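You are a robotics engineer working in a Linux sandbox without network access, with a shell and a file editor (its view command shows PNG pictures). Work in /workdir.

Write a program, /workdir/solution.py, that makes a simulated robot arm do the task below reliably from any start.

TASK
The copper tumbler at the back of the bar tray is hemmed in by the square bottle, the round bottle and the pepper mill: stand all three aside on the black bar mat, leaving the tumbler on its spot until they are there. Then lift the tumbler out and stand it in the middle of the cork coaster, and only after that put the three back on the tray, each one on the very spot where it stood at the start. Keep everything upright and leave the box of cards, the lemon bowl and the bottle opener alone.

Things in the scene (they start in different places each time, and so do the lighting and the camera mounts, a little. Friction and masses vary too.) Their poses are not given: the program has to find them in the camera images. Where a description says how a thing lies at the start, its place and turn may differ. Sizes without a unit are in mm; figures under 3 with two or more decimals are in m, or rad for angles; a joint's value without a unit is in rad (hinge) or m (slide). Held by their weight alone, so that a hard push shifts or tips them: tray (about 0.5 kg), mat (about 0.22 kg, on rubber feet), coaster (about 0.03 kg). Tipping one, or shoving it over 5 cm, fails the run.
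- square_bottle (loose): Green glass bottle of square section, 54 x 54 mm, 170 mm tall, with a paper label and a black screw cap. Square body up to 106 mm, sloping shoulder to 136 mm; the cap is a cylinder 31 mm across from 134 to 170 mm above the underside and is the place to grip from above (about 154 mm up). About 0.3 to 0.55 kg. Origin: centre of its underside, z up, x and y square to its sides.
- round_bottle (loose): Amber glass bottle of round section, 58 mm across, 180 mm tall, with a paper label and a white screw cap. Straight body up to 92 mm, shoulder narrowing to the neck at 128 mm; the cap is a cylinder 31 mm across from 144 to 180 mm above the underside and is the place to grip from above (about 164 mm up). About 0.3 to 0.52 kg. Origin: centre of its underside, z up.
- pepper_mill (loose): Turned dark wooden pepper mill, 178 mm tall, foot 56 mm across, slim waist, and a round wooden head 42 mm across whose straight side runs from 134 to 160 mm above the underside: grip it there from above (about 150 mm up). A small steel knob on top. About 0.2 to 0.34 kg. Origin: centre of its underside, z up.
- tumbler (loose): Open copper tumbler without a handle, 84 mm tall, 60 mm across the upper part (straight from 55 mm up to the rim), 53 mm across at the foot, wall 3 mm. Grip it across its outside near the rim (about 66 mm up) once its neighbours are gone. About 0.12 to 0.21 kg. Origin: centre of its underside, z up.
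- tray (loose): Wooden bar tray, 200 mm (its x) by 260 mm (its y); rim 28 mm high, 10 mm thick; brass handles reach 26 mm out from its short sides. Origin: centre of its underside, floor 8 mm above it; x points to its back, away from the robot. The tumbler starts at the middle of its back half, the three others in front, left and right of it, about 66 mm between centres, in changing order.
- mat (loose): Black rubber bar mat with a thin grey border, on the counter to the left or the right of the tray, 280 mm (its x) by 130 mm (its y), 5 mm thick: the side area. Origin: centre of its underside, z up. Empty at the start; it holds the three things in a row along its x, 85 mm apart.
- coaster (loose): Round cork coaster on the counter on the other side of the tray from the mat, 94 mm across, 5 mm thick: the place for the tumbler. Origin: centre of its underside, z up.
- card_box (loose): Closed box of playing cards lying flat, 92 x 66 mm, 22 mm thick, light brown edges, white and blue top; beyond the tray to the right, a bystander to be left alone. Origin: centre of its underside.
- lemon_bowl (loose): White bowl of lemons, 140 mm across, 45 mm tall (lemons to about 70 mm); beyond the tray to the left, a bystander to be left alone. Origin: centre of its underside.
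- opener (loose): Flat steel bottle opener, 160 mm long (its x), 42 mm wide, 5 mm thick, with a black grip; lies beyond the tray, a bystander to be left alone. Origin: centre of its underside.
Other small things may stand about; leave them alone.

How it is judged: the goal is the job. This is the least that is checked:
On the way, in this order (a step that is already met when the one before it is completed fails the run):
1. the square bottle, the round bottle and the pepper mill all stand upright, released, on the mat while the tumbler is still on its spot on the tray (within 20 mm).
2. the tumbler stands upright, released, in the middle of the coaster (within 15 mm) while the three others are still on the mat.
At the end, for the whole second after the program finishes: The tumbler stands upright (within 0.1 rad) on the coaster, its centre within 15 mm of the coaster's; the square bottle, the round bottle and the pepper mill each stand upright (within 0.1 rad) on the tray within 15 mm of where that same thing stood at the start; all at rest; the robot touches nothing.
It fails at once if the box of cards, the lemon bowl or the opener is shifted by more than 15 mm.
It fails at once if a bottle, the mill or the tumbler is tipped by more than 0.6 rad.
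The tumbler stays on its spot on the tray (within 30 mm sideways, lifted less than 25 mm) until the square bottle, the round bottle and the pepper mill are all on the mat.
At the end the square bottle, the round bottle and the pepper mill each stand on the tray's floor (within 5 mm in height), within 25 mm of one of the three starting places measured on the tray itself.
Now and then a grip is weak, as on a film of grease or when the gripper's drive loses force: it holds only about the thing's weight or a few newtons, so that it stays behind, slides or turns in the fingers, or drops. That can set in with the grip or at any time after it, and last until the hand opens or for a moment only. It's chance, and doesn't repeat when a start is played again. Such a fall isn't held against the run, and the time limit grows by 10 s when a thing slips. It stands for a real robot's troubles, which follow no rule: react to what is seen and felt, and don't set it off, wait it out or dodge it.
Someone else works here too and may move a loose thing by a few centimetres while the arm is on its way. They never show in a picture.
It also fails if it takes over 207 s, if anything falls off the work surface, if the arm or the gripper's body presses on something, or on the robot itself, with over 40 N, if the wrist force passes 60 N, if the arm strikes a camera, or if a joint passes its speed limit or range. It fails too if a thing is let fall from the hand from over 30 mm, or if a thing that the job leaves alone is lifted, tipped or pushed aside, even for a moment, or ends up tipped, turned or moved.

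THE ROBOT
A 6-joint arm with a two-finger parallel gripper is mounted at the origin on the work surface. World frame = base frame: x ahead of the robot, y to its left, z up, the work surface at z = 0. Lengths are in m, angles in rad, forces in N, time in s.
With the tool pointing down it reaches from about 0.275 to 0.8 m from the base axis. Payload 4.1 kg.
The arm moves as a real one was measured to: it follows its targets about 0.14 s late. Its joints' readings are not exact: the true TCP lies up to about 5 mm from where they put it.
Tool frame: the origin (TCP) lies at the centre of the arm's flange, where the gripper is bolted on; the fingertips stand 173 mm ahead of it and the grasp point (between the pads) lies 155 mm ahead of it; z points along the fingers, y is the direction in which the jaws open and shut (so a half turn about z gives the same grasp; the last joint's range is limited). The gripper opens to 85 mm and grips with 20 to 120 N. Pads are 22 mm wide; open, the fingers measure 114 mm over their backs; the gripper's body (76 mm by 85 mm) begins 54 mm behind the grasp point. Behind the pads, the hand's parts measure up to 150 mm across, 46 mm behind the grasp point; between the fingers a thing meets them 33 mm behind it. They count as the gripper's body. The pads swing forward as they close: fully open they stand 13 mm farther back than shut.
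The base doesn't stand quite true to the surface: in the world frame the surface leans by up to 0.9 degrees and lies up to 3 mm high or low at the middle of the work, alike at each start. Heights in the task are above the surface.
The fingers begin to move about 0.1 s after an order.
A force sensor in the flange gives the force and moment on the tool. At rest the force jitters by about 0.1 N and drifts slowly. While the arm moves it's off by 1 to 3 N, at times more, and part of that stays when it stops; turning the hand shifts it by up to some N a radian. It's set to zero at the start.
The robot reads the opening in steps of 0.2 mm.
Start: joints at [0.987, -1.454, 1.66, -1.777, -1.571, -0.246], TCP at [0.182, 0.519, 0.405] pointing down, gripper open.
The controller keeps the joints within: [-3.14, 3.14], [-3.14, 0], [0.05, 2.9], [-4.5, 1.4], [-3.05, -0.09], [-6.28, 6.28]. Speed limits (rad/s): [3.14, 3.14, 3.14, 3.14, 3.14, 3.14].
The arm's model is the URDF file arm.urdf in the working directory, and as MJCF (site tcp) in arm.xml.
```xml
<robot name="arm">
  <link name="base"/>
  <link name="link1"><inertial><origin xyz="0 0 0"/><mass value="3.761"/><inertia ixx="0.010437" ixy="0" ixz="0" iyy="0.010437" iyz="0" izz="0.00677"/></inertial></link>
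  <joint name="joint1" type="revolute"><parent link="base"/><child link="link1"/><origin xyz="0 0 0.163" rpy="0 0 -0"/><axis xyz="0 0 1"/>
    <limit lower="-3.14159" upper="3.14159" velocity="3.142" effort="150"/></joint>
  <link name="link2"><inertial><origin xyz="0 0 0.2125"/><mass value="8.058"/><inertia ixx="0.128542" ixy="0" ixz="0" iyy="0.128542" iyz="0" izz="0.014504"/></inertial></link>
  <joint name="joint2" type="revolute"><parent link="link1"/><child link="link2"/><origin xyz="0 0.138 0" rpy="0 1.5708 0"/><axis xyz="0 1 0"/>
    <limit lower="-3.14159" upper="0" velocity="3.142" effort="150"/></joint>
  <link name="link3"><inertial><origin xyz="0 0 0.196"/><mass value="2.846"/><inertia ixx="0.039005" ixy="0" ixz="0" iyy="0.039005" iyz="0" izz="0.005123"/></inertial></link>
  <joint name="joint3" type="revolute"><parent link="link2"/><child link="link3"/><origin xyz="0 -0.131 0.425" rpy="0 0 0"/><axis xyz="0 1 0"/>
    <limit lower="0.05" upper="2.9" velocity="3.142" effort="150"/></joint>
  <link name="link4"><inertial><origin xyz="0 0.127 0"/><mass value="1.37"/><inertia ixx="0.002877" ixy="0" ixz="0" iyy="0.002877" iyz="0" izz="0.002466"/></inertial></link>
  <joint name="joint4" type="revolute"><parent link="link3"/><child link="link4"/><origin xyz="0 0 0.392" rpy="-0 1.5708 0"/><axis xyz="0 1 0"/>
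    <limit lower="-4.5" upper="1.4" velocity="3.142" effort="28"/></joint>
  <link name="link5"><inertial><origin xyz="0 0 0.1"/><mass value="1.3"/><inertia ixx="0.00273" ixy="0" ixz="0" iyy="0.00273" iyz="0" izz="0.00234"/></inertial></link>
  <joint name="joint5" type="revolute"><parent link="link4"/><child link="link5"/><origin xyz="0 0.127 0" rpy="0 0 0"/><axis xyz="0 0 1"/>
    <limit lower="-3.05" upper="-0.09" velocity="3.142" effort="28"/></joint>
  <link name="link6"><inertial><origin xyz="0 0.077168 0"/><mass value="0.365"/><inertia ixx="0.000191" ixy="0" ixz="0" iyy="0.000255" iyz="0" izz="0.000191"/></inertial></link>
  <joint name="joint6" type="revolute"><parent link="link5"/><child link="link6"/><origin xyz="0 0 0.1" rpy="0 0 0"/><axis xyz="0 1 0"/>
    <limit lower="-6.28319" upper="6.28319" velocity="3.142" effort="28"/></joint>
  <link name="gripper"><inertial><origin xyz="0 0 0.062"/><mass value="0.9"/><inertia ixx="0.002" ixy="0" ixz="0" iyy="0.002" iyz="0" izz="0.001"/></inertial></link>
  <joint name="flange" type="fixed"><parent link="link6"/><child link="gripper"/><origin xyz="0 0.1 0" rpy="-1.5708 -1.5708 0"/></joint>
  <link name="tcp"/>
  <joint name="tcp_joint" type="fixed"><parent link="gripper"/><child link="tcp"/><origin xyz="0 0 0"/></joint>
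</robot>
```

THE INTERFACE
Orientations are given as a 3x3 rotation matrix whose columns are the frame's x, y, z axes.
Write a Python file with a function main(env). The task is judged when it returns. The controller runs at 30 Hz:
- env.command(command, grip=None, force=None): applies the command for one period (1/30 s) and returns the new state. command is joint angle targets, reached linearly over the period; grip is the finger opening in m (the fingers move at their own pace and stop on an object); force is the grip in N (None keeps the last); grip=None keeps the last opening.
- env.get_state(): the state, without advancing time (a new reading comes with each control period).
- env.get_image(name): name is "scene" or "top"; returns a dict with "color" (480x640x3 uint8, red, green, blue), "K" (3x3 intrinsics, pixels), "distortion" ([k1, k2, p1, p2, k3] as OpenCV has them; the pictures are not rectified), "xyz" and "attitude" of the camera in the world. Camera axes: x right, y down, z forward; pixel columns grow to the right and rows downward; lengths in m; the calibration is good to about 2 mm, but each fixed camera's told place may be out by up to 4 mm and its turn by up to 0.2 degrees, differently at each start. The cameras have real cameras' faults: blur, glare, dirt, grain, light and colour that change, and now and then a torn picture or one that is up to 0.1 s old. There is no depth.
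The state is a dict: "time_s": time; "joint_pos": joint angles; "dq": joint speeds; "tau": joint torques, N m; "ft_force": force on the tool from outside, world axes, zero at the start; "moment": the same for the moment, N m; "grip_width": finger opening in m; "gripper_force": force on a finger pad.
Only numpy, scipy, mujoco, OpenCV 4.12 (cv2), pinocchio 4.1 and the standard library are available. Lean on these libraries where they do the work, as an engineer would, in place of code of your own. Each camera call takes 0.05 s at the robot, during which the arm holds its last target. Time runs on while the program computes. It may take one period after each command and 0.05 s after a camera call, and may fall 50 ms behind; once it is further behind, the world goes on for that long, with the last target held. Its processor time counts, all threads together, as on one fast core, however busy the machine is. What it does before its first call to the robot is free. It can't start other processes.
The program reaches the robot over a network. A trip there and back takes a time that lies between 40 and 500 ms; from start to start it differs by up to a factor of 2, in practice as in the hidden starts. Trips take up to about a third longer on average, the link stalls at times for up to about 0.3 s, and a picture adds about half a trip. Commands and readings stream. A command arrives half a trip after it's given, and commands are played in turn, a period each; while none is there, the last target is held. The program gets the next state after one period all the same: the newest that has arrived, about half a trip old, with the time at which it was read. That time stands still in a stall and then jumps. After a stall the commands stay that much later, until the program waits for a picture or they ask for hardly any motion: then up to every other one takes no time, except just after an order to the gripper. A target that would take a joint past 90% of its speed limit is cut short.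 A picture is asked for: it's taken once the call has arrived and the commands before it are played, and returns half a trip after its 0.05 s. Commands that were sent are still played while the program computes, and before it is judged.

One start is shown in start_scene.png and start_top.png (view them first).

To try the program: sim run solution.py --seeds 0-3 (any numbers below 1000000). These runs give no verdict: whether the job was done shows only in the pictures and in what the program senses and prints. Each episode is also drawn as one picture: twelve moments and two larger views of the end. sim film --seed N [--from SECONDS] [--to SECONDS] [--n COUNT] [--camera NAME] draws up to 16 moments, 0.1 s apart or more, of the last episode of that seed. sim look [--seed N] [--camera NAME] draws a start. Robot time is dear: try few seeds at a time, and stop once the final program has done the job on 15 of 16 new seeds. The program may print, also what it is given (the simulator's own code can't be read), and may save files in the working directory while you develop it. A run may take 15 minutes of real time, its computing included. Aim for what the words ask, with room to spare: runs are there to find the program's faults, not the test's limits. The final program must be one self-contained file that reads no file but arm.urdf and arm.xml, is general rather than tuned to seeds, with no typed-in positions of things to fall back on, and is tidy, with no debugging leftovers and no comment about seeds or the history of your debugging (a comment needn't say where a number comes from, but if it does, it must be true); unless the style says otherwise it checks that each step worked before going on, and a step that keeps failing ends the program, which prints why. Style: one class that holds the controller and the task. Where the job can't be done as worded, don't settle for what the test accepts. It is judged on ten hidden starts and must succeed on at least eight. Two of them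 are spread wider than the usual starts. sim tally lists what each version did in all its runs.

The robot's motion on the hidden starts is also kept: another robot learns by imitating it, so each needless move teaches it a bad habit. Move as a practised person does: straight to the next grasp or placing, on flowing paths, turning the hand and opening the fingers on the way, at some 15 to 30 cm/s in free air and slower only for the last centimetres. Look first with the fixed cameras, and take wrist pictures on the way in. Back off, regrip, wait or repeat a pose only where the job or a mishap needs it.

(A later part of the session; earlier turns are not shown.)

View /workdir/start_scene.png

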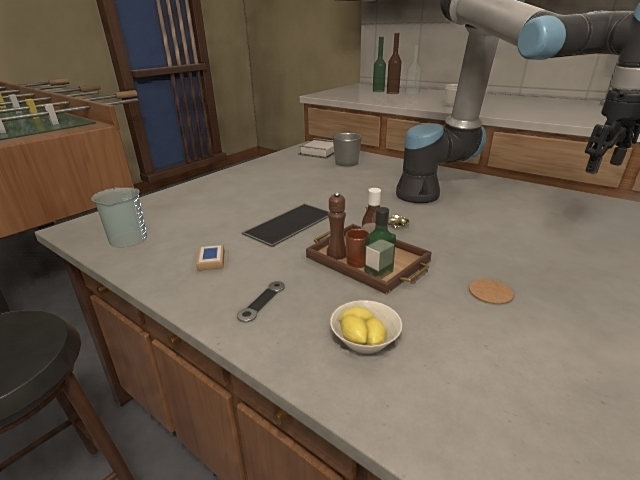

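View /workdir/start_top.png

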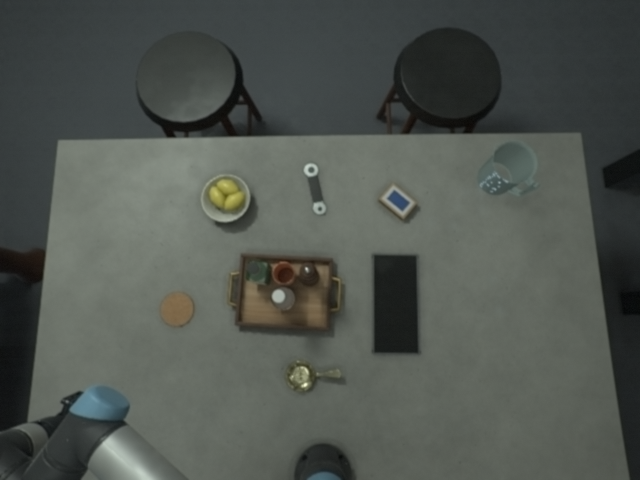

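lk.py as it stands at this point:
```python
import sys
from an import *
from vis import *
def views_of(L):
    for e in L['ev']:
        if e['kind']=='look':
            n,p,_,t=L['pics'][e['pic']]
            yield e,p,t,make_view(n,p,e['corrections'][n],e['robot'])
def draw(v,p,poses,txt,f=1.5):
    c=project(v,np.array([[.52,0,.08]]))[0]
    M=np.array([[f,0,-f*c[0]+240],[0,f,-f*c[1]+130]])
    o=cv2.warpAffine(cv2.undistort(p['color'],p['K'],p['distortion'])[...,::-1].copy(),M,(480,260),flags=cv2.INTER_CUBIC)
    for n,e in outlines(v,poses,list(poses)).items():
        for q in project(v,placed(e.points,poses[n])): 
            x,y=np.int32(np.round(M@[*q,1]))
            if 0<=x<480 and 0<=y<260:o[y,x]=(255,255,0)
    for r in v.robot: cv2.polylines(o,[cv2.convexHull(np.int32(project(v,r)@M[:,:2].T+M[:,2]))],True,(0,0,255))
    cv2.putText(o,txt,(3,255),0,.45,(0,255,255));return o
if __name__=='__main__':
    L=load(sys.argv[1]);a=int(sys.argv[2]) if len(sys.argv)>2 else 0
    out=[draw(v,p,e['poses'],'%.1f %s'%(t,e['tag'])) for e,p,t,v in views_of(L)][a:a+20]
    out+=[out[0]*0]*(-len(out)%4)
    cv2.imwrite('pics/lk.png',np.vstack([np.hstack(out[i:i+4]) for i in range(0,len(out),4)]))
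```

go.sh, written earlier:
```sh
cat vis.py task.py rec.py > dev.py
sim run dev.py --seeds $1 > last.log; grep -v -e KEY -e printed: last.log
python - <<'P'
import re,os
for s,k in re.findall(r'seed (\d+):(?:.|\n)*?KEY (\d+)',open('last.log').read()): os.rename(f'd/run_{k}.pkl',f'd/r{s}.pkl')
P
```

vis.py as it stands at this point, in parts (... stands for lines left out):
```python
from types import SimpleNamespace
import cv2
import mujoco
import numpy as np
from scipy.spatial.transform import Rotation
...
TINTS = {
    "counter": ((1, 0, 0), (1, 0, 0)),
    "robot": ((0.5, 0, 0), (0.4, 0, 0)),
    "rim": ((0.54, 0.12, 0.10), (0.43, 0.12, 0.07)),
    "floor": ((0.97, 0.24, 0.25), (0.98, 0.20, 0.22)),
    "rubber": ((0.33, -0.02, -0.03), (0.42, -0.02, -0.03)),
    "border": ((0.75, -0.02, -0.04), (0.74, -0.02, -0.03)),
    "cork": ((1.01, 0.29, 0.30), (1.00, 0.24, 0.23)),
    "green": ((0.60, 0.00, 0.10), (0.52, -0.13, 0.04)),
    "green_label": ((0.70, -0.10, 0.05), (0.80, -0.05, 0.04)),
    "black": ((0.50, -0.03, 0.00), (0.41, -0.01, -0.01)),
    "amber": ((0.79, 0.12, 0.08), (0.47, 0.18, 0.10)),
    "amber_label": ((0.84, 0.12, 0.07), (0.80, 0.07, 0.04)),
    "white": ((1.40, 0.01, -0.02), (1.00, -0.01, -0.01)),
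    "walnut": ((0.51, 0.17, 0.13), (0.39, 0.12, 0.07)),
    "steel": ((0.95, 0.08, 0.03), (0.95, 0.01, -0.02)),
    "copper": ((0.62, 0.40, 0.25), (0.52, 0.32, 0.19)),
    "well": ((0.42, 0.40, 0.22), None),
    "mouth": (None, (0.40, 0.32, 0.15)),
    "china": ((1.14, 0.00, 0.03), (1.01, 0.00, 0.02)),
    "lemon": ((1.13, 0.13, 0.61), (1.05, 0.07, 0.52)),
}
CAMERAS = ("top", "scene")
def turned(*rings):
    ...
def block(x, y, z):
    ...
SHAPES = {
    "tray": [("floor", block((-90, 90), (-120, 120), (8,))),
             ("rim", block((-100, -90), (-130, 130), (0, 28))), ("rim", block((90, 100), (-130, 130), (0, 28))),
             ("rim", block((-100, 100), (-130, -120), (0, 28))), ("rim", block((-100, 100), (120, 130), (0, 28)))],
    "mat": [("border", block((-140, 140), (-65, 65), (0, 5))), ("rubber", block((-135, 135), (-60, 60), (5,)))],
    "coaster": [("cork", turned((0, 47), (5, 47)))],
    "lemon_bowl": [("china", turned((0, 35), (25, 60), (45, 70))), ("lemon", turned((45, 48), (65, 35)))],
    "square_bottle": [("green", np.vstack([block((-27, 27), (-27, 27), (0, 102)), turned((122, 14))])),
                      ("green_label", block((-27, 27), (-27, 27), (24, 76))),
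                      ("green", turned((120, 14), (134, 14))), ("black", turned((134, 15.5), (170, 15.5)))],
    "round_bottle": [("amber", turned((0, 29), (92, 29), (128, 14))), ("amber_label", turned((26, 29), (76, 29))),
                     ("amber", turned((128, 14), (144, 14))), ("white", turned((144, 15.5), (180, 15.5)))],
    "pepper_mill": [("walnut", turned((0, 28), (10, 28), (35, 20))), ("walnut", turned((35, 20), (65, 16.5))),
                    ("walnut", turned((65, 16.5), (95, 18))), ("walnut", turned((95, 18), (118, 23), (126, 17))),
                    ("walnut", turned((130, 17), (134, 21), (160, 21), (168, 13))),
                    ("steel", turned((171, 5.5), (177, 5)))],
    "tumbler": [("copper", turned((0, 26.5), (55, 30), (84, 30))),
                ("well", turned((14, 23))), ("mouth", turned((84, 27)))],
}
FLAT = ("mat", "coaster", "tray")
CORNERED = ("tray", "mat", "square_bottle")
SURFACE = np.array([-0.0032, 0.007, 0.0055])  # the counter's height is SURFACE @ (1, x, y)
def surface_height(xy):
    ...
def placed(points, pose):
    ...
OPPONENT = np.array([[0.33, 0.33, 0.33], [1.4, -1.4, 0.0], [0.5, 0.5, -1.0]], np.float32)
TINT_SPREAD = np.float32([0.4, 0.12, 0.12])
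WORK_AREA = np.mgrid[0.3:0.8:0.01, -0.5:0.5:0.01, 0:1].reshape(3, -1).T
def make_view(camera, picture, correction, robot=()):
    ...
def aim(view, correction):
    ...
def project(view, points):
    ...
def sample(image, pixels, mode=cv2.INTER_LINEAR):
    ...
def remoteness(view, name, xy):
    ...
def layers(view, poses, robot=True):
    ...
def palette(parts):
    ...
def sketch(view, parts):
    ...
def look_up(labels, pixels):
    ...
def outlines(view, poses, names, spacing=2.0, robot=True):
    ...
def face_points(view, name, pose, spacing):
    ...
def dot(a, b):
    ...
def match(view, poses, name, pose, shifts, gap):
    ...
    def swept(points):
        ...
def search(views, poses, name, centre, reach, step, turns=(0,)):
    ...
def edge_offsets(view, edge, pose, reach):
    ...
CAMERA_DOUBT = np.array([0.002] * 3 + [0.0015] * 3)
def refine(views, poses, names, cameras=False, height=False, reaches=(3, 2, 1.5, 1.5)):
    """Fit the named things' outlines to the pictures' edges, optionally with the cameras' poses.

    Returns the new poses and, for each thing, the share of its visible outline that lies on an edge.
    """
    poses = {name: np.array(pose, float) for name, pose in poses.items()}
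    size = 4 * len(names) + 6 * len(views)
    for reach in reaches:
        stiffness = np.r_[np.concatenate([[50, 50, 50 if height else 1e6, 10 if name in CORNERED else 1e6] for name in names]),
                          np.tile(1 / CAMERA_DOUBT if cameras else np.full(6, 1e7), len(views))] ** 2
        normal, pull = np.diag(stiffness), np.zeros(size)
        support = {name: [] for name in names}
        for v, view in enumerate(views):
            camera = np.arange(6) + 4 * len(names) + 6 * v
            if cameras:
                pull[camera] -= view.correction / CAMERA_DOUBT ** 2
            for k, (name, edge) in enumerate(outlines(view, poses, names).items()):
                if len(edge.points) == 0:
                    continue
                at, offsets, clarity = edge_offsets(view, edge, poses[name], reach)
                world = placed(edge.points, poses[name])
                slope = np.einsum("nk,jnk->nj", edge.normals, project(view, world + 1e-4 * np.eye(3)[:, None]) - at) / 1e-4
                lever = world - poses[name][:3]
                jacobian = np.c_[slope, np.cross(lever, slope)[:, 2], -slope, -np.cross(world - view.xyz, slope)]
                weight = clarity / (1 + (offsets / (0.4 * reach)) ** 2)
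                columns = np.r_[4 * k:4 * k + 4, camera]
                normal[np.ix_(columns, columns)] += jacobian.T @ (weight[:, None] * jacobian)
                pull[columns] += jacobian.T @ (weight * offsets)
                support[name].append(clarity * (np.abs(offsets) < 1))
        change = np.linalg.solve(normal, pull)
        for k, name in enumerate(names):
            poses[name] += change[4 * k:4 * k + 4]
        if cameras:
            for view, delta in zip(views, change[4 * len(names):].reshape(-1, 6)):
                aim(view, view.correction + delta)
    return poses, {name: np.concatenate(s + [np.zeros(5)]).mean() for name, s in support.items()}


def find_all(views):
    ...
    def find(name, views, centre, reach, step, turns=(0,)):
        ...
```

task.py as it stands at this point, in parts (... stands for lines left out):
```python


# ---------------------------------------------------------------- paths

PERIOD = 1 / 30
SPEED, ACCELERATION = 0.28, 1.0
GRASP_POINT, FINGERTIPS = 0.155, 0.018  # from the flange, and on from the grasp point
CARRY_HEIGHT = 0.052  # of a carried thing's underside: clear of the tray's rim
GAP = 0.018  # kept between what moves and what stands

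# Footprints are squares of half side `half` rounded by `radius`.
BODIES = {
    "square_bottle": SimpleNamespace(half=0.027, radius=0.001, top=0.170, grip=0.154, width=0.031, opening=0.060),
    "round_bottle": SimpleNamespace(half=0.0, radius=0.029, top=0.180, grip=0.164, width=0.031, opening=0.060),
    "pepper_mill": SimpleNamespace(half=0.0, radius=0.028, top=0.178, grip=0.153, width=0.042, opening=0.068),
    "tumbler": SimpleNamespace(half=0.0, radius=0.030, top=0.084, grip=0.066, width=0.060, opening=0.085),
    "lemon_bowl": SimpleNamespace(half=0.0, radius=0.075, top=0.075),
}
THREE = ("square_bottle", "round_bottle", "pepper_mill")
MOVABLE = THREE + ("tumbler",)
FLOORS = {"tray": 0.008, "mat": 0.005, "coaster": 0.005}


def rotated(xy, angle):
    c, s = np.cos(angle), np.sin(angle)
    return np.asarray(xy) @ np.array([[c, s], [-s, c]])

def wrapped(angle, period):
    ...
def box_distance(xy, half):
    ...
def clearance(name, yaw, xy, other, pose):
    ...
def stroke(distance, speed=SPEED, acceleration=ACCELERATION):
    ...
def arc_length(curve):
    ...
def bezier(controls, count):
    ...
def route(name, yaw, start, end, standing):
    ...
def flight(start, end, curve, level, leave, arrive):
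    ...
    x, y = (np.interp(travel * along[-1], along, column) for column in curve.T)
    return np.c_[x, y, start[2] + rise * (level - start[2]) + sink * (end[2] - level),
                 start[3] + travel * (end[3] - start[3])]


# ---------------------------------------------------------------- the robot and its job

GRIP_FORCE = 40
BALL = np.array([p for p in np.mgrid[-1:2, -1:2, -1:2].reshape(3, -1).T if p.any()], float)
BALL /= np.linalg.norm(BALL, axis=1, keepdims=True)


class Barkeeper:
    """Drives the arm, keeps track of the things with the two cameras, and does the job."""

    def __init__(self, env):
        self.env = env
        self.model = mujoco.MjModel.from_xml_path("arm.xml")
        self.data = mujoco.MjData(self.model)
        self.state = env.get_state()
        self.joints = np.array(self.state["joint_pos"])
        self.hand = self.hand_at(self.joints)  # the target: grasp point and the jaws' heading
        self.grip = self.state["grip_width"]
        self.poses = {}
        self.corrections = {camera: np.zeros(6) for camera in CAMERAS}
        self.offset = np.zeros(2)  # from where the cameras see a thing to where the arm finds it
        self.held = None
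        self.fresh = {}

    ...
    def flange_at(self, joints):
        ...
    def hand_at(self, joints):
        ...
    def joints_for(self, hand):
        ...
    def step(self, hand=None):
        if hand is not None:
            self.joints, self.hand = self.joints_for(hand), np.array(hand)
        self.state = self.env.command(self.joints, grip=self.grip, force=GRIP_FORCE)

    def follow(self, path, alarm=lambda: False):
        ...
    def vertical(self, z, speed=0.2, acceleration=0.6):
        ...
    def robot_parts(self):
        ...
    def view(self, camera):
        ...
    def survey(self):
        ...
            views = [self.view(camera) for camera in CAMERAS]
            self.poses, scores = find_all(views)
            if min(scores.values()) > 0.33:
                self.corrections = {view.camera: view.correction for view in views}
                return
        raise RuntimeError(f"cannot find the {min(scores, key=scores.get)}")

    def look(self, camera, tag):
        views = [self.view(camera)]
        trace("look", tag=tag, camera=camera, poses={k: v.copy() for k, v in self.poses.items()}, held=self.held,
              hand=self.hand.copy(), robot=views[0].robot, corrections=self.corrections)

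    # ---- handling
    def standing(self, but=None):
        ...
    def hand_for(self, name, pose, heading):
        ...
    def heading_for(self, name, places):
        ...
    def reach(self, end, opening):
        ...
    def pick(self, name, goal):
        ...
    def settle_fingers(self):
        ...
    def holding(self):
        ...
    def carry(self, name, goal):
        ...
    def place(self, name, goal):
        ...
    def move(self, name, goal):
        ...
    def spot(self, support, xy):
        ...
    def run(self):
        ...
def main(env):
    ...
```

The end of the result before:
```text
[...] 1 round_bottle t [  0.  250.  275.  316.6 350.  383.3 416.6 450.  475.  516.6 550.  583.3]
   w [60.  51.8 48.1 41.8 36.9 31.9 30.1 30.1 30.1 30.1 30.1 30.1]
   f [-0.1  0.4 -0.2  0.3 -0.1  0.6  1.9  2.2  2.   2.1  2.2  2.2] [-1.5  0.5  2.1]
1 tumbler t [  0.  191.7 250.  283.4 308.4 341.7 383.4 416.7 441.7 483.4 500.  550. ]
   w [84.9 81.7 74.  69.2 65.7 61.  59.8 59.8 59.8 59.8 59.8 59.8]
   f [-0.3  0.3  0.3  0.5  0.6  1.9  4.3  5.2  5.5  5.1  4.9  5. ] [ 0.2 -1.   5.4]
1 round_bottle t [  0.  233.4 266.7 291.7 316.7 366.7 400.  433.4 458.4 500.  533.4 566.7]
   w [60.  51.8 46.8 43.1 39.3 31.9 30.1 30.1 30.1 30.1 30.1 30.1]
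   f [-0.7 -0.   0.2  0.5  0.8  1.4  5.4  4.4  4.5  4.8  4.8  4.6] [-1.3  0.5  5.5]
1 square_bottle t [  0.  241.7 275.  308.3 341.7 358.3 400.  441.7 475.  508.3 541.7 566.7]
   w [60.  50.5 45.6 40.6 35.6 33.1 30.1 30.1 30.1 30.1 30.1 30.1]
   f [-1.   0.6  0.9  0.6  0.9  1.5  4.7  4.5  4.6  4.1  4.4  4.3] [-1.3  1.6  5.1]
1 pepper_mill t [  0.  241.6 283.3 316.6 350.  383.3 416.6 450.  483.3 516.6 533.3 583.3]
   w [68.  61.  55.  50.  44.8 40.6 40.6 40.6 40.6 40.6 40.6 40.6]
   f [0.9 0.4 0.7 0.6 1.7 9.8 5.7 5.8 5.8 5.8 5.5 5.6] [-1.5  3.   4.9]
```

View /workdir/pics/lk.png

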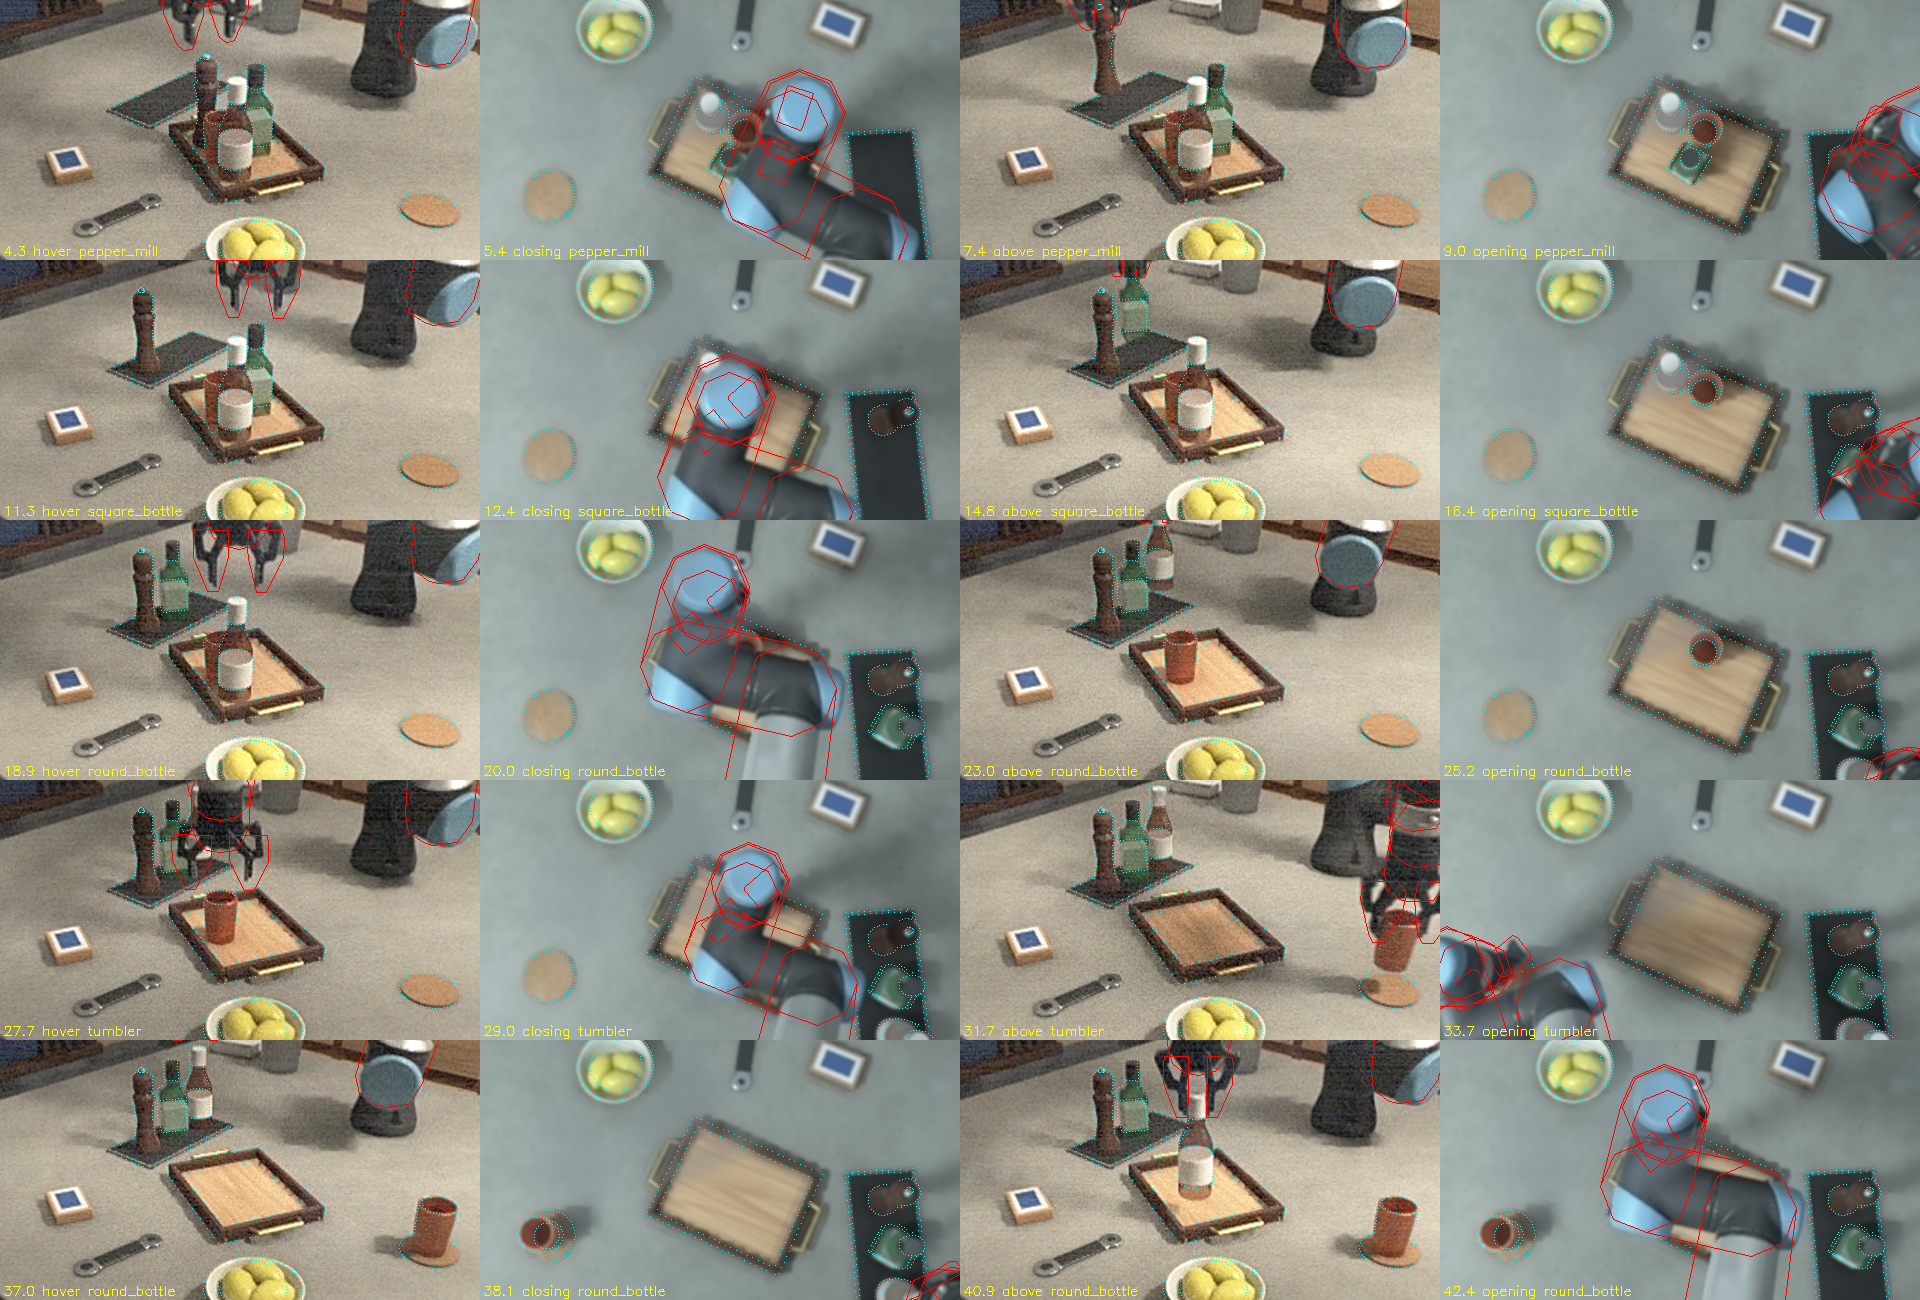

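```bash
cd /workdir; cat >> vis.py <<'E'


def showing(view, poses, name):
    """The share of a thing that nothing covers in a view."""
    parts = layers(view, poses)
    own = [number for number, part in enumerate(parts, 1) if part.owner == name]
    labels, alone = sketch(view, parts)[0], sketch(view, [parts[number - 1] for number in own])[0]
    return np.isin(labels[alone > 0], own).sum() / (cv2.countNonZero(alone) + 1)
E
cat > t5.py <<'E'
from lk import *
import time
rng=np.random.default_rng(0)
rows={}
for s in sys.argv[1:]:
  L=load(s)
  for e,p,t,v in views_of(L):
    P=e['poses']
    for n in P:
        if n=='lemon_bowl' or n==e['held']: continue
        sh=showing(v,P,n)
        if sh<.3: continue
        t0=time.process_time()
        tr,sc=search([v],P,n,P[n],.052,.004)
        dt=time.process_time()-t0
        d=np.linalg.norm(tr[:,:2]-P[n][:2],axis=1);here=sc[d<.009].max(initial=0);away=sc[d>.014].max()
        p2,q=refine([v],P,[n],reaches=(3,2,1.5))
        rows.setdefault((n,v.camera),[]).append((sh,here,here-away,q[n],np.linalg.norm(p2[n][:2]-P[n][:2])*10,dt))
        if here-away<0.02: print(s,t,e['tag'],n,'%.2f %.2f %.2f'%(sh,here,away),(tr[0]-P[n])[:2]*1e3)
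np.set_printoptions(precision=2)
for k,r in sorted(rows.items()): print(k,len(r),'min',np.min(r,0),'med',np.median(r,0),'max',np.max(r,0))
E
OMP_NUM_THREADS=1 python t5.py 0 1
```

```text
0 4.3417 hover pepper_mill tray 0.55 0.65 0.64 [-4. -8.]
0 14.75 above square_bottle tray 0.68 0.68 0.67 [8. 8.]
0 18.9 hover round_bottle tray 0.68 0.68 0.67 [ 0. -8.]
0 38.0917 closing round_bottle coaster 0.45 0.50 0.50 [0. 8.]
0 38.0917 closing round_bottle tumbler 1.00 0.50 0.49 [ 4. -4.]
0 42.375 opening round_bottle coaster 0.45 0.51 0.51 [ 4. 16.]
0 42.375 opening round_bottle tumbler 1.00 0.48 0.48 [ 4. -8.]
0 46.15 closing square_bottle coaster 0.45 0.51 0.51 [0. 8.]
0 46.15 closing square_bottle tumbler 1.00 0.50 0.49 [ 4. -8.]
0 48.5083 above square_bottle pepper_mill 1.00 0.75 0.74 [-4.  0.]
0 50.1833 opening square_bottle coaster 0.45 0.51 0.51 [ 4. 16.]
0 50.1833 opening square_bottle tumbler 1.00 0.49 0.49 [ 4. -8.]
0 53.5167 closing pepper_mill coaster 0.45 0.51 0.51 [0. 8.]
0 53.5167 closing pepper_mill tumbler 1.00 0.50 0.49 [ 4. -8.]
0 57.2667 opening pepper_mill coaster 0.45 0.52 0.52 [0. 8.]
0 57.2667 opening pepper_mill tumbler 1.00 0.50 0.49 [ 4. -8.]
0 58.4917 end tray 0.57 0.66 0.67 [ 8. 12.]
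1 11.3167 hover square_bottle mat 0.84 0.77 0.76 [8. 4.]
1 14.8583 above square_bottle pepper_mill 1.00 0.74 0.72 [0. 0.]
1 19.025 hover round_bottle mat 0.65 0.75 0.74 [8. 0.]
1 23.0 above round_bottle mat 0.65 0.74 0.73 [8. 4.]
1 27.3583 hover tumbler pepper_mill 1.00 0.75 0.74 [-4.  0.]
1 30.6917 above tumbler mat 0.54 0.73 0.72 [12.  4.]
1 35.7583 hover round_bottle mat 0.54 0.71 0.70 [12.  4.]
1 39.7667 above round_bottle mat 0.65 0.75 0.74 [8. 0.]
1 39.7667 above round_bottle pepper_mill 1.00 0.75 0.73 [0. 0.]
1 41.3667 opening round_bottle tumbler 1.00 0.47 0.45 [ 8. -8.]
1 44.2 hover square_bottle mat 0.65 0.75 0.73 [8. 4.]
1 44.2 hover square_bottle pepper_mill 1.00 0.74 0.72 [0. 0.]
1 47.7833 above square_bottle mat 0.84 0.77 0.76 [8. 4.]
1 47.7833 above square_bottle pepper_mill 1.00 0.75 0.74 [-4.  0.]
1 49.3833 opening square_bottle tumbler 1.00 0.48 0.46 [ 8. -8.]
1 51.7167 hover pepper_mill pepper_mill 1.00 0.74 0.74 [-8. -8.]
('coaster', 'scene') 30 min [0.53 0.51 0.06 0.55 0.   0.01] med [1.   0.62 0.11 0.67 0.01 0.01] max [1.   0.69 0.17 0.78 0.01 0.01]
('coaster', 'top') 26 min [ 0.43  0.5  -0.    0.25  0.    0.01] med [0.99 0.61 0.12 0.5  0.01 0.01] max [1.   0.67 0.17 0.74 0.02 0.02]
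('mat', 'scene') 30 min [0.43 0.71 0.01 0.73 0.01 0.01] med [0.8  0.77 0.03 0.78 0.01 0.02] max [1.   0.81 0.05 0.83 0.02 0.02]
('mat', 'top') 26 min [0.35 0.64 0.07 0.38 0.   0.03] med [0.6  0.77 0.17 0.42 0.   0.04] max [1.   0.83 0.21 0.43 0.01 0.05]
('pepper_mill', 'scene') 26 min [ 0.72  0.62 -0.    0.61  0.01  0.01] med [1.   0.74 0.03 0.74 0.02 0.01] max [1.   0.77 0.08 0.79 0.04 0.02]
('pepper_mill', 'top') 20 min [1.   0.5  0.21 0.35 0.03 0.01] med [1.   0.56 0.24 0.4  0.03 0.01] max [1.   0.64 0.29 0.49 0.04 0.03]
('round_bottle', 'scene') 25 min [0.93 0.58 0.03 0.62 0.   0.01] med [1.   0.66 0.13 0.75 0.01 0.01] max [1.   0.7  0.22 0.8  0.06 0.03]
('round_bottle', 'top') 20 min [0.36 0.52 0.05 0.39 0.01 0.01] med [1.   0.58 0.16 0.49 0.02 0.01] max [1.   0.78 0.26 0.69 0.05 0.02]
('square_bottle', 'scene') 26 min [0.58 0.52 0.04 0.57 0.01 0.01] med [1.   0.66 0.05 0.68 0.04 0.01] max [1.   0.71 0.09 0.75 0.05 0.02]
('square_bottle', 'top') 20 min [0.32 0.47 0.05 0.21 0.   0.01] med [1.   0.54 0.11 0.3  0.03 0.01] max [1.   0.61 0.21 0.6  0.08 0.03]
('tray', 'scene') 30 min [ 0.47  0.65 -0.    0.56  0.    0.02] med [0.68 0.68 0.07 0.67 0.01 0.04] max [1.   0.73 0.14 0.83 0.03 0.05]
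('tray', 'top') 21 min [0.33 0.53 0.05 0.24 0.   0.04] med [0.85 0.6  0.15 0.44 0.01 0.05] max [1.   0.64 0.19 0.53 0.03 0.06]
('tumbler', 'scene') 28 min [0.48 0.54 0.04 0.58 0.   0.  ] med [1.   0.66 0.12 0.78 0.02 0.01] max [1.   0.78 0.15 0.86 0.04 0.02]
('tumbler', 'top') 20 min [0.47 0.47 0.   0.32 0.01 0.  ] med [1.   0.51 0.03 0.39 0.03 0.01] max [1.   0.64 0.12 0.46 0.03 0.03]
```

```bash
cd /workdir; python - <<'E'
s=open('vis.py').read()
s=s.replace("[50, 50, 50 if height else 1e6,","[300, 300, 30 if height else 1e6,")
s+='''

def follow_up(views, poses, name, reach=0.056, turns=(0,)):
    """Where a thing now seems to stand, given where it was believed to, and the score of that place."""
    trials, scores = search(views, poses, name, poses[name], reach, 0.007 if name in FLAT else 0.004, turns)
    unmoved = scores[np.linalg.norm(trials[:, :2] - poses[name][:2], axis=1) < 0.006].max(initial=0)
    return (poses[name], unmoved) if scores[0] < unmoved + 0.025 else (trials[0], scores[0])


def sag(view, poses, name):
    """How much lower than believed a carried thing hangs, and the score of that place."""
    shifts = np.mgrid[-1:2, -1:2, -14:2].reshape(3, -1).T * 0.003
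    evidence, shows = match(view, poses, name, poses[name], shifts, 1.6)
    scores = evidence / (shows + 0.3)
    start = poses[name] + [0, 0, shifts[scores.argmax(), 2], 0]
    fit = refine([view], {**poses, name: start}, [name], height=True, reaches=(3, 2))[0][name]
    return poses[name][2] - fit[2], scores.max()
'''
open('vis.py','w').write(s)
t=open('task.py').read()
t=t.replace("CARRY_HEIGHT = 0.052","CARRY_HEIGHT = 0.058")
t=t.replace("GRIP_FORCE = 40\n","GRIP_FORCE, SETTING_FORCE = 40, 20\nFOUND = 0.33  # the least score of a thing that is really there\n")
a=t.index("    def look(self");b=t.index("def main")
t=t[:a]+'''    def floor_at(self, xy):
        """The height of what a thing would stand on."""
        for support, half in FOOTPRINTS.items():
            pose = self.poses[support]
            if box_distance(rotated(xy - pose[:2], -pose[3]), half) == 0:
                return FLOORS[support]
        return 0.0

    def look(self, camera, names, tag=""):
        """Check in one picture that things stand where they are believed to; find those that do not."""
        view = self.view(camera)
        trace("look", tag=tag, camera=camera, poses={k: v.copy() for k, v in self.poses.items()}, held=self.held,
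              hand=self.hand.copy(), robot=view.robot, corrections=self.corrections)
        names = [name for name in names if name != self.held and showing(view, self.poses, name) > 0.45]
        found = {name: follow_up([view], self.poses, name) for name in names}
        fits = refine([view], {**self.poses, **{name: found[name][0] for name in names}}, names, reaches=(3, 2))[0] if names else {}
        doubtful = [name for name in names
                    if found[name][1] < FOUND or np.linalg.norm(fits[name][:2] - self.poses[name][:2]) > MOVED]
        if doubtful:
            print(f"{self.state['time_s']:.1f}", tag, "doubt", [(n, round(found[n][1], 2), ((fits[n] - self.poses[n]) * 1e3).round()) for n in doubtful])
            self.find_again(doubtful, 0.08)
        return view

    def find_again(self, names, reach):
        """Search for things around their last places in fresh pictures; return those that were not found."""
        views, missing = [self.view(camera) for camera in CAMERAS], []
        trace("again", names=names, poses={k: v.copy() for k, v in self.poses.items()}, robot=views[0].robot, corrections=self.corrections)
        for name in sorted(names, key=lambda name: name not in FLAT):
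            useful = sorted(views, key=lambda view: -showing(view, self.poses, name))
            pose, score = follow_up(useful, self.poses, name, reach)
            if name in MOVABLE:
                pose = np.r_[pose[:2], self.floor_at(pose[:2]), pose[3]]
            turns = np.arange(-4, 5) * (np.pi / 16 if name in MOVABLE else 0.05) if name in CORNERED else (0,)
            trials, scores = search(useful, self.poses, name, pose, 0.012, 0.003, turns)
            fit = refine(views, {**self.poses, name: trials[0]}, [name], reaches=(2, 2, 1.5))[0][name]
            print("   again", name, round(scores[0], 2), ((fit - self.poses[name]) * 1e3).round())
            if scores[0] < FOUND:
                missing.append(name)
            else:
                self.poses[name] = fit
        return missing

    def around(self, xy):
        return [name for name in MOVABLE if np.linalg.norm(self.poses[name][:2] - xy) < 0.12]

    # ---- handling

    def standing(self, but=None):
        return {name: pose for name, pose in self.poses.items() if name in BODIES and name != but}

    def hand_for(self, name, pose, heading):
        """The hand's pose when it grips a thing that stands at a pose."""
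        return np.r_[placed(np.array([[0, 0, BODIES[name].grip]]), pose)[0] + [*self.offset, 0], heading]

    def heading_for(self, name, places):
        """The jaws' heading, as near the last as may be, that keeps the open hand clear of the neighbours."""
        headings = self.heading + np.radians(np.arange(-90, 91, 5))
        cost = np.abs(headings - self.heading)
        for other, pose in self.standing(name).items():
            body = BODIES[other]
            if body.top > BODIES[name].grip - 2 * FINGERTIPS:
                hand, radius = ((0.057, 0.017), 0.021) if name in THREE else ((0.075, 0.04), body.radius + 1.4 * body.half)
                for xy in places:
                    free = np.array([box_distance(rotated(pose[:2] - xy, -h), hand) for h in headings]) - radius
                    cost += 100 * np.maximum(0.014 - free, 0)
        return headings[np.argmin(cost)]

    def reach(self, end, opening):
        """Take the empty hand over whatever stands in the way to a pose, setting the fingers as it goes."""
        line = np.linspace(self.hand[:2], end[:2], 50)
        floor = np.zeros(len(line))
        leave = 0
        for name, pose in self.standing().items():
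            top = surface_height(pose) + pose[2] + BODIES[name].top + FINGERTIPS
            near = np.linalg.norm(line - pose[:2], axis=1) < 0.075 + BODIES[name].radius + BODIES[name].half
            floor[near] = np.maximum(floor[near], top + GAP)
            if near[0]:
                leave = max(leave, top)
        level = max(floor.max(), self.hand[2], end[2])
        blocked = np.flatnonzero(floor > end[2] + 0.003)
        path = flight(self.hand, end, line, level, leave, blocked[-1] / len(line) if len(blocked) else 0)
        half = len(path) // 2
        self.follow(path[:half])
        self.grip = opening
        self.follow(path[half:])

    def pick(self, name, goal):
        """Go to a thing and grip it; return whether it is held firmly."""
        body = BODIES[name]
        for _ in range(TRIES):
            self.heading = self.heading_for(name, (self.poses[name][:2], goal()[:2]))
            grasp = self.hand_for(name, self.poses[name], self.heading)
            self.reach(grasp + [0, 0, body.top - body.grip + FINGERTIPS + 0.022, 0], body.opening)
            self.look("scene", self.around(self.poses[name][:2]), "hover " + name)
            grasp = self.hand_for(name, self.poses[name], self.heading)
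            if np.linalg.norm(grasp[:2] - self.hand[:2]) < 0.004:
                break
        else:
            return False
        if not self.descend(grasp, 10):
            return False
        self.force = GRIP_FORCE
        trace("close", name=name)
        for self.grip in body.width + np.array([0.022, 0.017, 0.012, 0.008, 0.005, 0.003, 0.001, -0.001, -0.003]):
            self.step()
        self.grip, self.held = 0.0, name
        self.step()
        self.look("top", TRACKED, "closing " + name)
        return self.wait_for(lambda: self.holding() and self.state["gripper_force"] > 0.6 * GRIP_FORCE, 0.8)

    def wait_for(self, condition, seconds):
        for _ in range(int(seconds / PERIOD)):
            if condition():
                return True
            self.step()
        return condition()

    def holding(self):
        return abs(self.state["grip_width"] - BODIES[self.held].width) < 0.005

    def push(self):
        return self.state["ft_force"][2]

    def descend(self, end, limit):
        """Go straight down to a pose; on meeting something, stop where that was and return False."""
        free = np.median(self.pushes)
        for hand in self.hand + np.outer(stroke(end[2] - self.hand[2], 0.15, 0.6), end - self.hand):
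            self.step(hand)
            if self.push() > free + limit:
                self.step(np.r_[hand[:2], self.hand_at(self.state["joint_pos"])[2], hand[3]])
                return False
        return True

    def touch_down(self, lowest):
        """Creep down until the thing is felt to stand, never aiming far below where the arm is known to be."""
        free = np.median(self.pushes)
        for _ in range(150):
            if self.push() > free + 2.5:
                return True
            z = np.clip(self.hand_at(self.state["joint_pos"])[2] - 0.0012, self.hand[2] - 0.008 * PERIOD, self.hand[2])
            if z < lowest or not self.holding():
                break
            self.step(np.r_[self.hand[:2], z, self.hand[3]])
        return False

    def carry(self, name, goal):
        """Lift the held thing and take it, as low as the way allows, to above a place; False if it is lost."""
        pose, standing = self.poses[name], self.standing(name)
        end = self.hand_for(name, np.r_[goal[:2], CARRY_HEIGHT + self.sagging, 0], self.hand[3])
        for height in [CARRY_HEIGHT] + sorted(p[2] + BODIES[n].top + 0.03 for n, p in standing.items()):
            taller = {n: p for n, p in standing.items() if p[2] + BODIES[n].top > height - 0.025}
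            curve = route(name, pose[3], self.hand[:2] - self.offset, end[:2] - self.offset, taller)
            if curve is not None:
                break
        level = end[2] + height - CARRY_HEIGHT
        trace("carry", name=name, height=height)
        path = flight(self.hand, end, curve + self.offset, level, level - 0.008, 0.99 * (height > CARRY_HEIGHT))
        self.poses[name] = np.r_[goal[:2], CARRY_HEIGHT, pose[3]]
        return self.follow(path, lambda: not self.holding())

    def place(self, name, support, goal):
        """Carry the held thing to its goal and stand it there; return whether it was felt to stand."""
        self.sagging = 0.0
        for _ in range(TRIES):
            aim = goal()
            if not self.carry(name, aim):
                return False
            view = self.look("scene", [support] + self.around(aim[:2]), "above " + name)
            lower, score = sag(view, self.poses, name)
            trace("sag", lower=lower, score=score)
            if not self.holding():
                return False
            if lower > 0.005:
                print("sag", name, lower, score)
                self.sagging += lower
            if np.linalg.norm(goal()[:2] - aim[:2]) > 0.005:
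                continue
            end = self.hand_for(name, goal(), self.hand[3]) + [0, 0, self.sagging, 0]
            trace("lower", name=name, end=end)
            self.force = SETTING_FORCE
            margin = 0.004 if self.sagging else 0.0015
            if self.descend(end + [0, 0, margin, 0], 6):
                self.poses[name] = np.r_[goal()[:3], self.poses[name][3]]
                return self.touch_down(end[2] - 0.01)
            print("early touch", name, self.hand[2] - end[2])
            if self.hand[2] < end[2] + 0.012:
                self.poses[name] = np.r_[goal()[:3], self.poses[name][3]]
                return True
            self.force = GRIP_FORCE
        raise RuntimeError(f"cannot set the {name} down")

    def release(self, name):
        trace("open", name=name)
        self.grip, self.held = BODIES[name].opening, None
        self.step()
        self.look("top", TRACKED, "opening " + name)
        if not self.wait_for(lambda: self.state["grip_width"] > BODIES[name].width + 0.006, 1.5):
            raise RuntimeError("the fingers do not open")

    def recover(self, name):
        """Let go of a thing that was missed or has slipped, lift the hand clear and find where it stands."""
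        print(f"{self.state['time_s']:.1f} The {name} is not held as it should be; looking for it.", self.state["grip_width"], self.state["gripper_force"])
        trace("recover", name=name)
        xy = self.hand_at(self.state["joint_pos"])[:2] - self.offset
        self.grip, self.held = BODIES[name].opening, None
        self.wait_for(lambda: self.state["grip_width"] > BODIES[name].width + 0.012, 1.5)
        clear = surface_height(xy) + FLOORS["tray"] + BODIES[name].top + FINGERTIPS + 0.022
        self.follow(self.vertical(max(clear, self.hand[2])))
        self.poses[name] = np.r_[xy, self.floor_at(xy), self.poses[name][3]]
        if self.find_again([name], 0.12):
            raise RuntimeError(f"the {name} is nowhere to be seen standing")

    def move(self, name, support, goal):
        if self.pick(name, goal) and self.place(name, support, goal):
            self.release(name)
        else:
            self.recover(name)

    # ---- the job

    def spot(self, support, xy):
        pose = self.poses[support]
        return np.r_[pose[:2] + rotated(xy, pose[3]), FLOORS[support], pose[3]]

    def on(self, support, name):
        """Where a thing stands in the frame of a support."""
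        return rotated(self.poses[name][:2] - self.poses[support][:2], -self.poses[support][3])

    def room(self, name, xy):
        return min(clearance(name, self.poses[name][3], xy, other, pose) for other, pose in self.standing(name).items())

    def mat_place(self, name):
        """The farthest free place in the row on the mat, or failing that the roomiest one beside it."""
        spots = [self.spot("mat", (x, 0)) for x in (0.085, 0, -0.085)]
        free = [spot for spot in spots if self.room(name, spot[:2]) > 0.012]
        others = [self.spot("mat", (x, y)) for x in np.linspace(-0.1, 0.1, 21) for y in (0, -0.025, 0.025)]
        return free[0] if free else max(others, key=lambda spot: self.room(name, spot[:2]))

    def next_move(self, stage):
        """The next (thing, support, goal) that a stage of the job needs, or None once it is met."""
        if stage != "put back":
            waiting = [name for name in THREE if box_distance(self.on("mat", name), (0.115, 0.04)) > 0]
            if waiting:
                name = min(waiting, key=lambda name: abs(self.on("mat", name)[1]))
                return name, "mat", lambda: self.mat_place(name)
        if stage != "clear" and np.linalg.norm(self.on("coaster", "tumbler")) > NEAR_ENOUGH:
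            return "tumbler", "coaster", lambda: self.spot("coaster", (0, 0))
        if stage == "put back":
            waiting = [name for name in THREE if np.linalg.norm(self.on("tray", name) - self.homes[name]) > NEAR_ENOUGH]
            if waiting:
                homes = {name: self.spot("tray", self.homes[name])[:2] for name in waiting}
                name = max(waiting, key=lambda name: (self.room(name, homes[name]) > 0.003,
                                                      abs(homes[name][1] - self.poses["mat"][1])))
                return name, "tray", lambda: self.spot("tray", self.homes[name])
        return None

    def work(self, stage):
        while move := self.next_move(stage):
            self.attempts[stage, move[0]] += 1
            if self.attempts[stage, move[0]] > TRIES:
                raise RuntimeError(f"the {move[0]} does not get to the {move[1]}")
            self.move(*move)

    def run(self):
        self.survey()
        self.homes = {name: self.on("tray", name) for name in THREE}
        self.heading = self.hand[3] + wrapped(self.poses["mat"][3] + np.pi / 2 - self.hand[3], np.pi)
        for stage in ("clear", "serve"):
            self.work(stage)
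        while self.next_move("put back"):
            self.work("put back")
            self.follow(self.vertical(self.hand[2] + 0.08))
            self.look("scene", TRACKED, "end")
        print("Done.")


'''+t[b:]
t=t.replace('''FLOORS = {''','''TRACKED = FLAT + MOVABLE
FOOTPRINTS = {"tray": (0.1, 0.13), "mat": (0.14, 0.065), "coaster": (0.04, 0.04)}
FLOORS = {''')
t=t.replace("FOUND = 0.33","TRIES = 4\nMOVED = 0.008  # a smaller difference between belief and picture is taken for noise\nNEAR_ENOUGH = 0.011\nFOUND = 0.33")
t=t.replace("        self.fresh = {}\n","        self.force = GRIP_FORCE\n        self.pushes = deque([0.0], maxlen=20)\n        self.attempts = Counter()\n")
t=t.replace("force=GRIP_FORCE)\n","force=self.force)\n        self.pushes.append(self.push())\n")
open('task.py','w').write(t)
s=open('vis.py').read()
open('vis.py','w').write("from collections import Counter, deque\n"+s)
E
bash go.sh 2-7
```

```text
seed 2: ran (65.81 s, 1.67 s of it while the program computed)
  peaks (forces smoothed over 0.04 s; joint_speed as a share of its limit): {'wrist_N': 9.95, 'joint_speed': 0.25}; upsets: ['mat was moved 19 mm at 8.2 s']
    9.1 opening round_bottle doubt [('mat', np.float64(0.78), array([ 16., -10.,  -0.,  -8.])), ('tumbler', np.float64(0.56), array([13.,  0., -0.,  0.]))]
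       again mat 0.85 [16. -9. -0. -2.]
       again tumbler 0.57 [-2. -5.  0.  0.]
    17.3 opening pepper_mill doubt [('tumbler', np.float64(0.58), array([16.,  4., -0.,  0.]))]
       again tumbler 0.59 [ 0.  1. -0. -0.]
    46.9 opening square_bottle doubt [('coaster', np.float64(0.59), array([10., 18., -0., -0.]))]
       again coaster 0.62 [ 0. -0.  0. -0.]
    59.0 closing round_bottle doubt [('coaster', np.float64(0.6), array([10., 17., -0., -0.]))]
       again coaster 0.62 [ 0. -0.  0.  0.]
    Done.
seed 3: ran (62.6 s, 2.02 s of it while the program computed)
  peaks (forces smoothed over 0.04 s; joint_speed as a share of its limit): {'wrist_N': 14.08, 'joint_speed': 0.2}; upsets: ['mat was moved 25 mm at 5.6 s']
    6.2 closing square_bottle doubt [('mat', np.float64(0.72), array([-13.,  22.,  -0.,   3.])), ('tray', np.float64(0.59), array([-2., -8., -0.,  1.]))]
       again mat 0.81 [-13.  21.   0.   1.]
       again tray 0.63 [ 0.  0. -0.  0.]
    10.3 opening square_bottle doubt [('tumbler', np.float64(0.61), array([10., -2., -0.,  0.]))]
       again tumbler 0.57 [ 3. -0. -0.  0.]
    18.1 opening round_bottle doubt [('square_bottle', np.float64(0.55), array([-3., -9., -0., 50.])), ('tumbler', np.float64(0.62), array([11.,  0., -0., -0.]))]
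       again square_bottle 0.68 [ -3.  -6.  -0. -55.]
       again tumbler 0.57 [-1.  1. -0.  0.]
    26.8 opening pepper_mill doubt [('tumbler', np.float64(0.61), array([12., -3., -0., -0.]))]
       again tumbler 0.58 [-1. -0.  0.  0.]
    39.9 closing pepper_mill doubt [('tumbler', np.float64(0.51), array([13., 14.,  0.,  0.]))]
       again tumbler 0.61 [ 0. -6. -0. -0.]
    59.3 opening square_bottle doubt [('tray', np.float64(0.59), array([-3., -8., -0.,  5.]))]
       again tray 0.63 [ 0. -0. -0. -1.]
    Done.
seed 4: ran (59.73 s, 1.31 s of it while the program computed)
  peaks (forces smoothed over 0.04 s; joint_speed as a share of its limit): {'wrist_N': 16.2, 'joint_speed': 0.29}
    Done.
seed 5: ran (66.71 s, 1.54 s of it while the program computed)
  peaks (forces smoothed over 0.04 s; joint_speed as a share of its limit): {'wrist_N': 10.87, 'joint_speed': 0.24}
    17.1 opening square_bottle doubt [('tumbler', np.float64(0.59), array([13.,  9.,  0., -0.]))]
       again tumbler 0.59 [ 0.  0. -0. -0.]
    sag tumbler 0.014524088299740348 0.5702702491839811
    37.8 The tumbler is not held as it should be; looking for it. 0.059759999999999994 43.37955940722168
       again tumbler 0.75 [-4. -3. -0. -0.]
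    Done.
seed 6: ran (67.92 s, 1.87 s of it while the program computed)
  peaks (forces smoothed over 0.04 s; joint_speed as a share of its limit): {'wrist_N': 9.31, 'joint_speed': 0.21}
    sag tumbler 0.028650046121515504 0.5886234083464248
    37.4 The tumbler is not held as it should be; looking for it. 0.05801699999999999 43.938553070103126
       again tumbler 0.76 [ 3.  2.  0. -0.]
    47.7 opening round_bottle doubt [('tumbler', np.float64(0.28), array([-26.,   6.,  -0.,   0.]))]
       again tumbler 0.56 [-1.  0. -0.  0.]
    sag square_bottle 0.005200473654432658 0.4605316192444627
    Done.
seed 7: ran (66.98 s, 2.12 s of it while the program computed)
  peaks (forces smoothed over 0.04 s; joint_speed as a share of its limit): {'wrist_N': 14.39, 'joint_speed': 0.23}
    9.8 opening round_bottle doubt [('tumbler', np.float64(0.58), array([12.,  4.,  0., -0.]))]
       again tumbler 0.47 [-0. -1.  0.  0.]
    18.6 opening square_bottle doubt [('tumbler', np.float64(0.6), array([13.,  4.,  0.,  0.]))]
       again tumbler 0.49 [-1.  1.  0.  0.]
    28.4 opening pepper_mill doubt [('tumbler', np.float64(0.62), array([16.,  4.,  0., -0.]))]
       again tumbler 0.52 [2. 2. 0. 0.]
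    Done.
seed 2 drawn, picture: /workdir/pics/film_28_2.png
seed 3 drawn, picture: /workdir/pics/film_28_3.png
seed 4 drawn, picture: /workdir/pics/film_28_4.png
seed 5 drawn, picture: /workdir/pics/film_28_5.png
seed 6 drawn, picture: /workdir/pics/film_28_6.png
seed 7 drawn, picture: /workdir/pics/film_28_7.png
6 run
```

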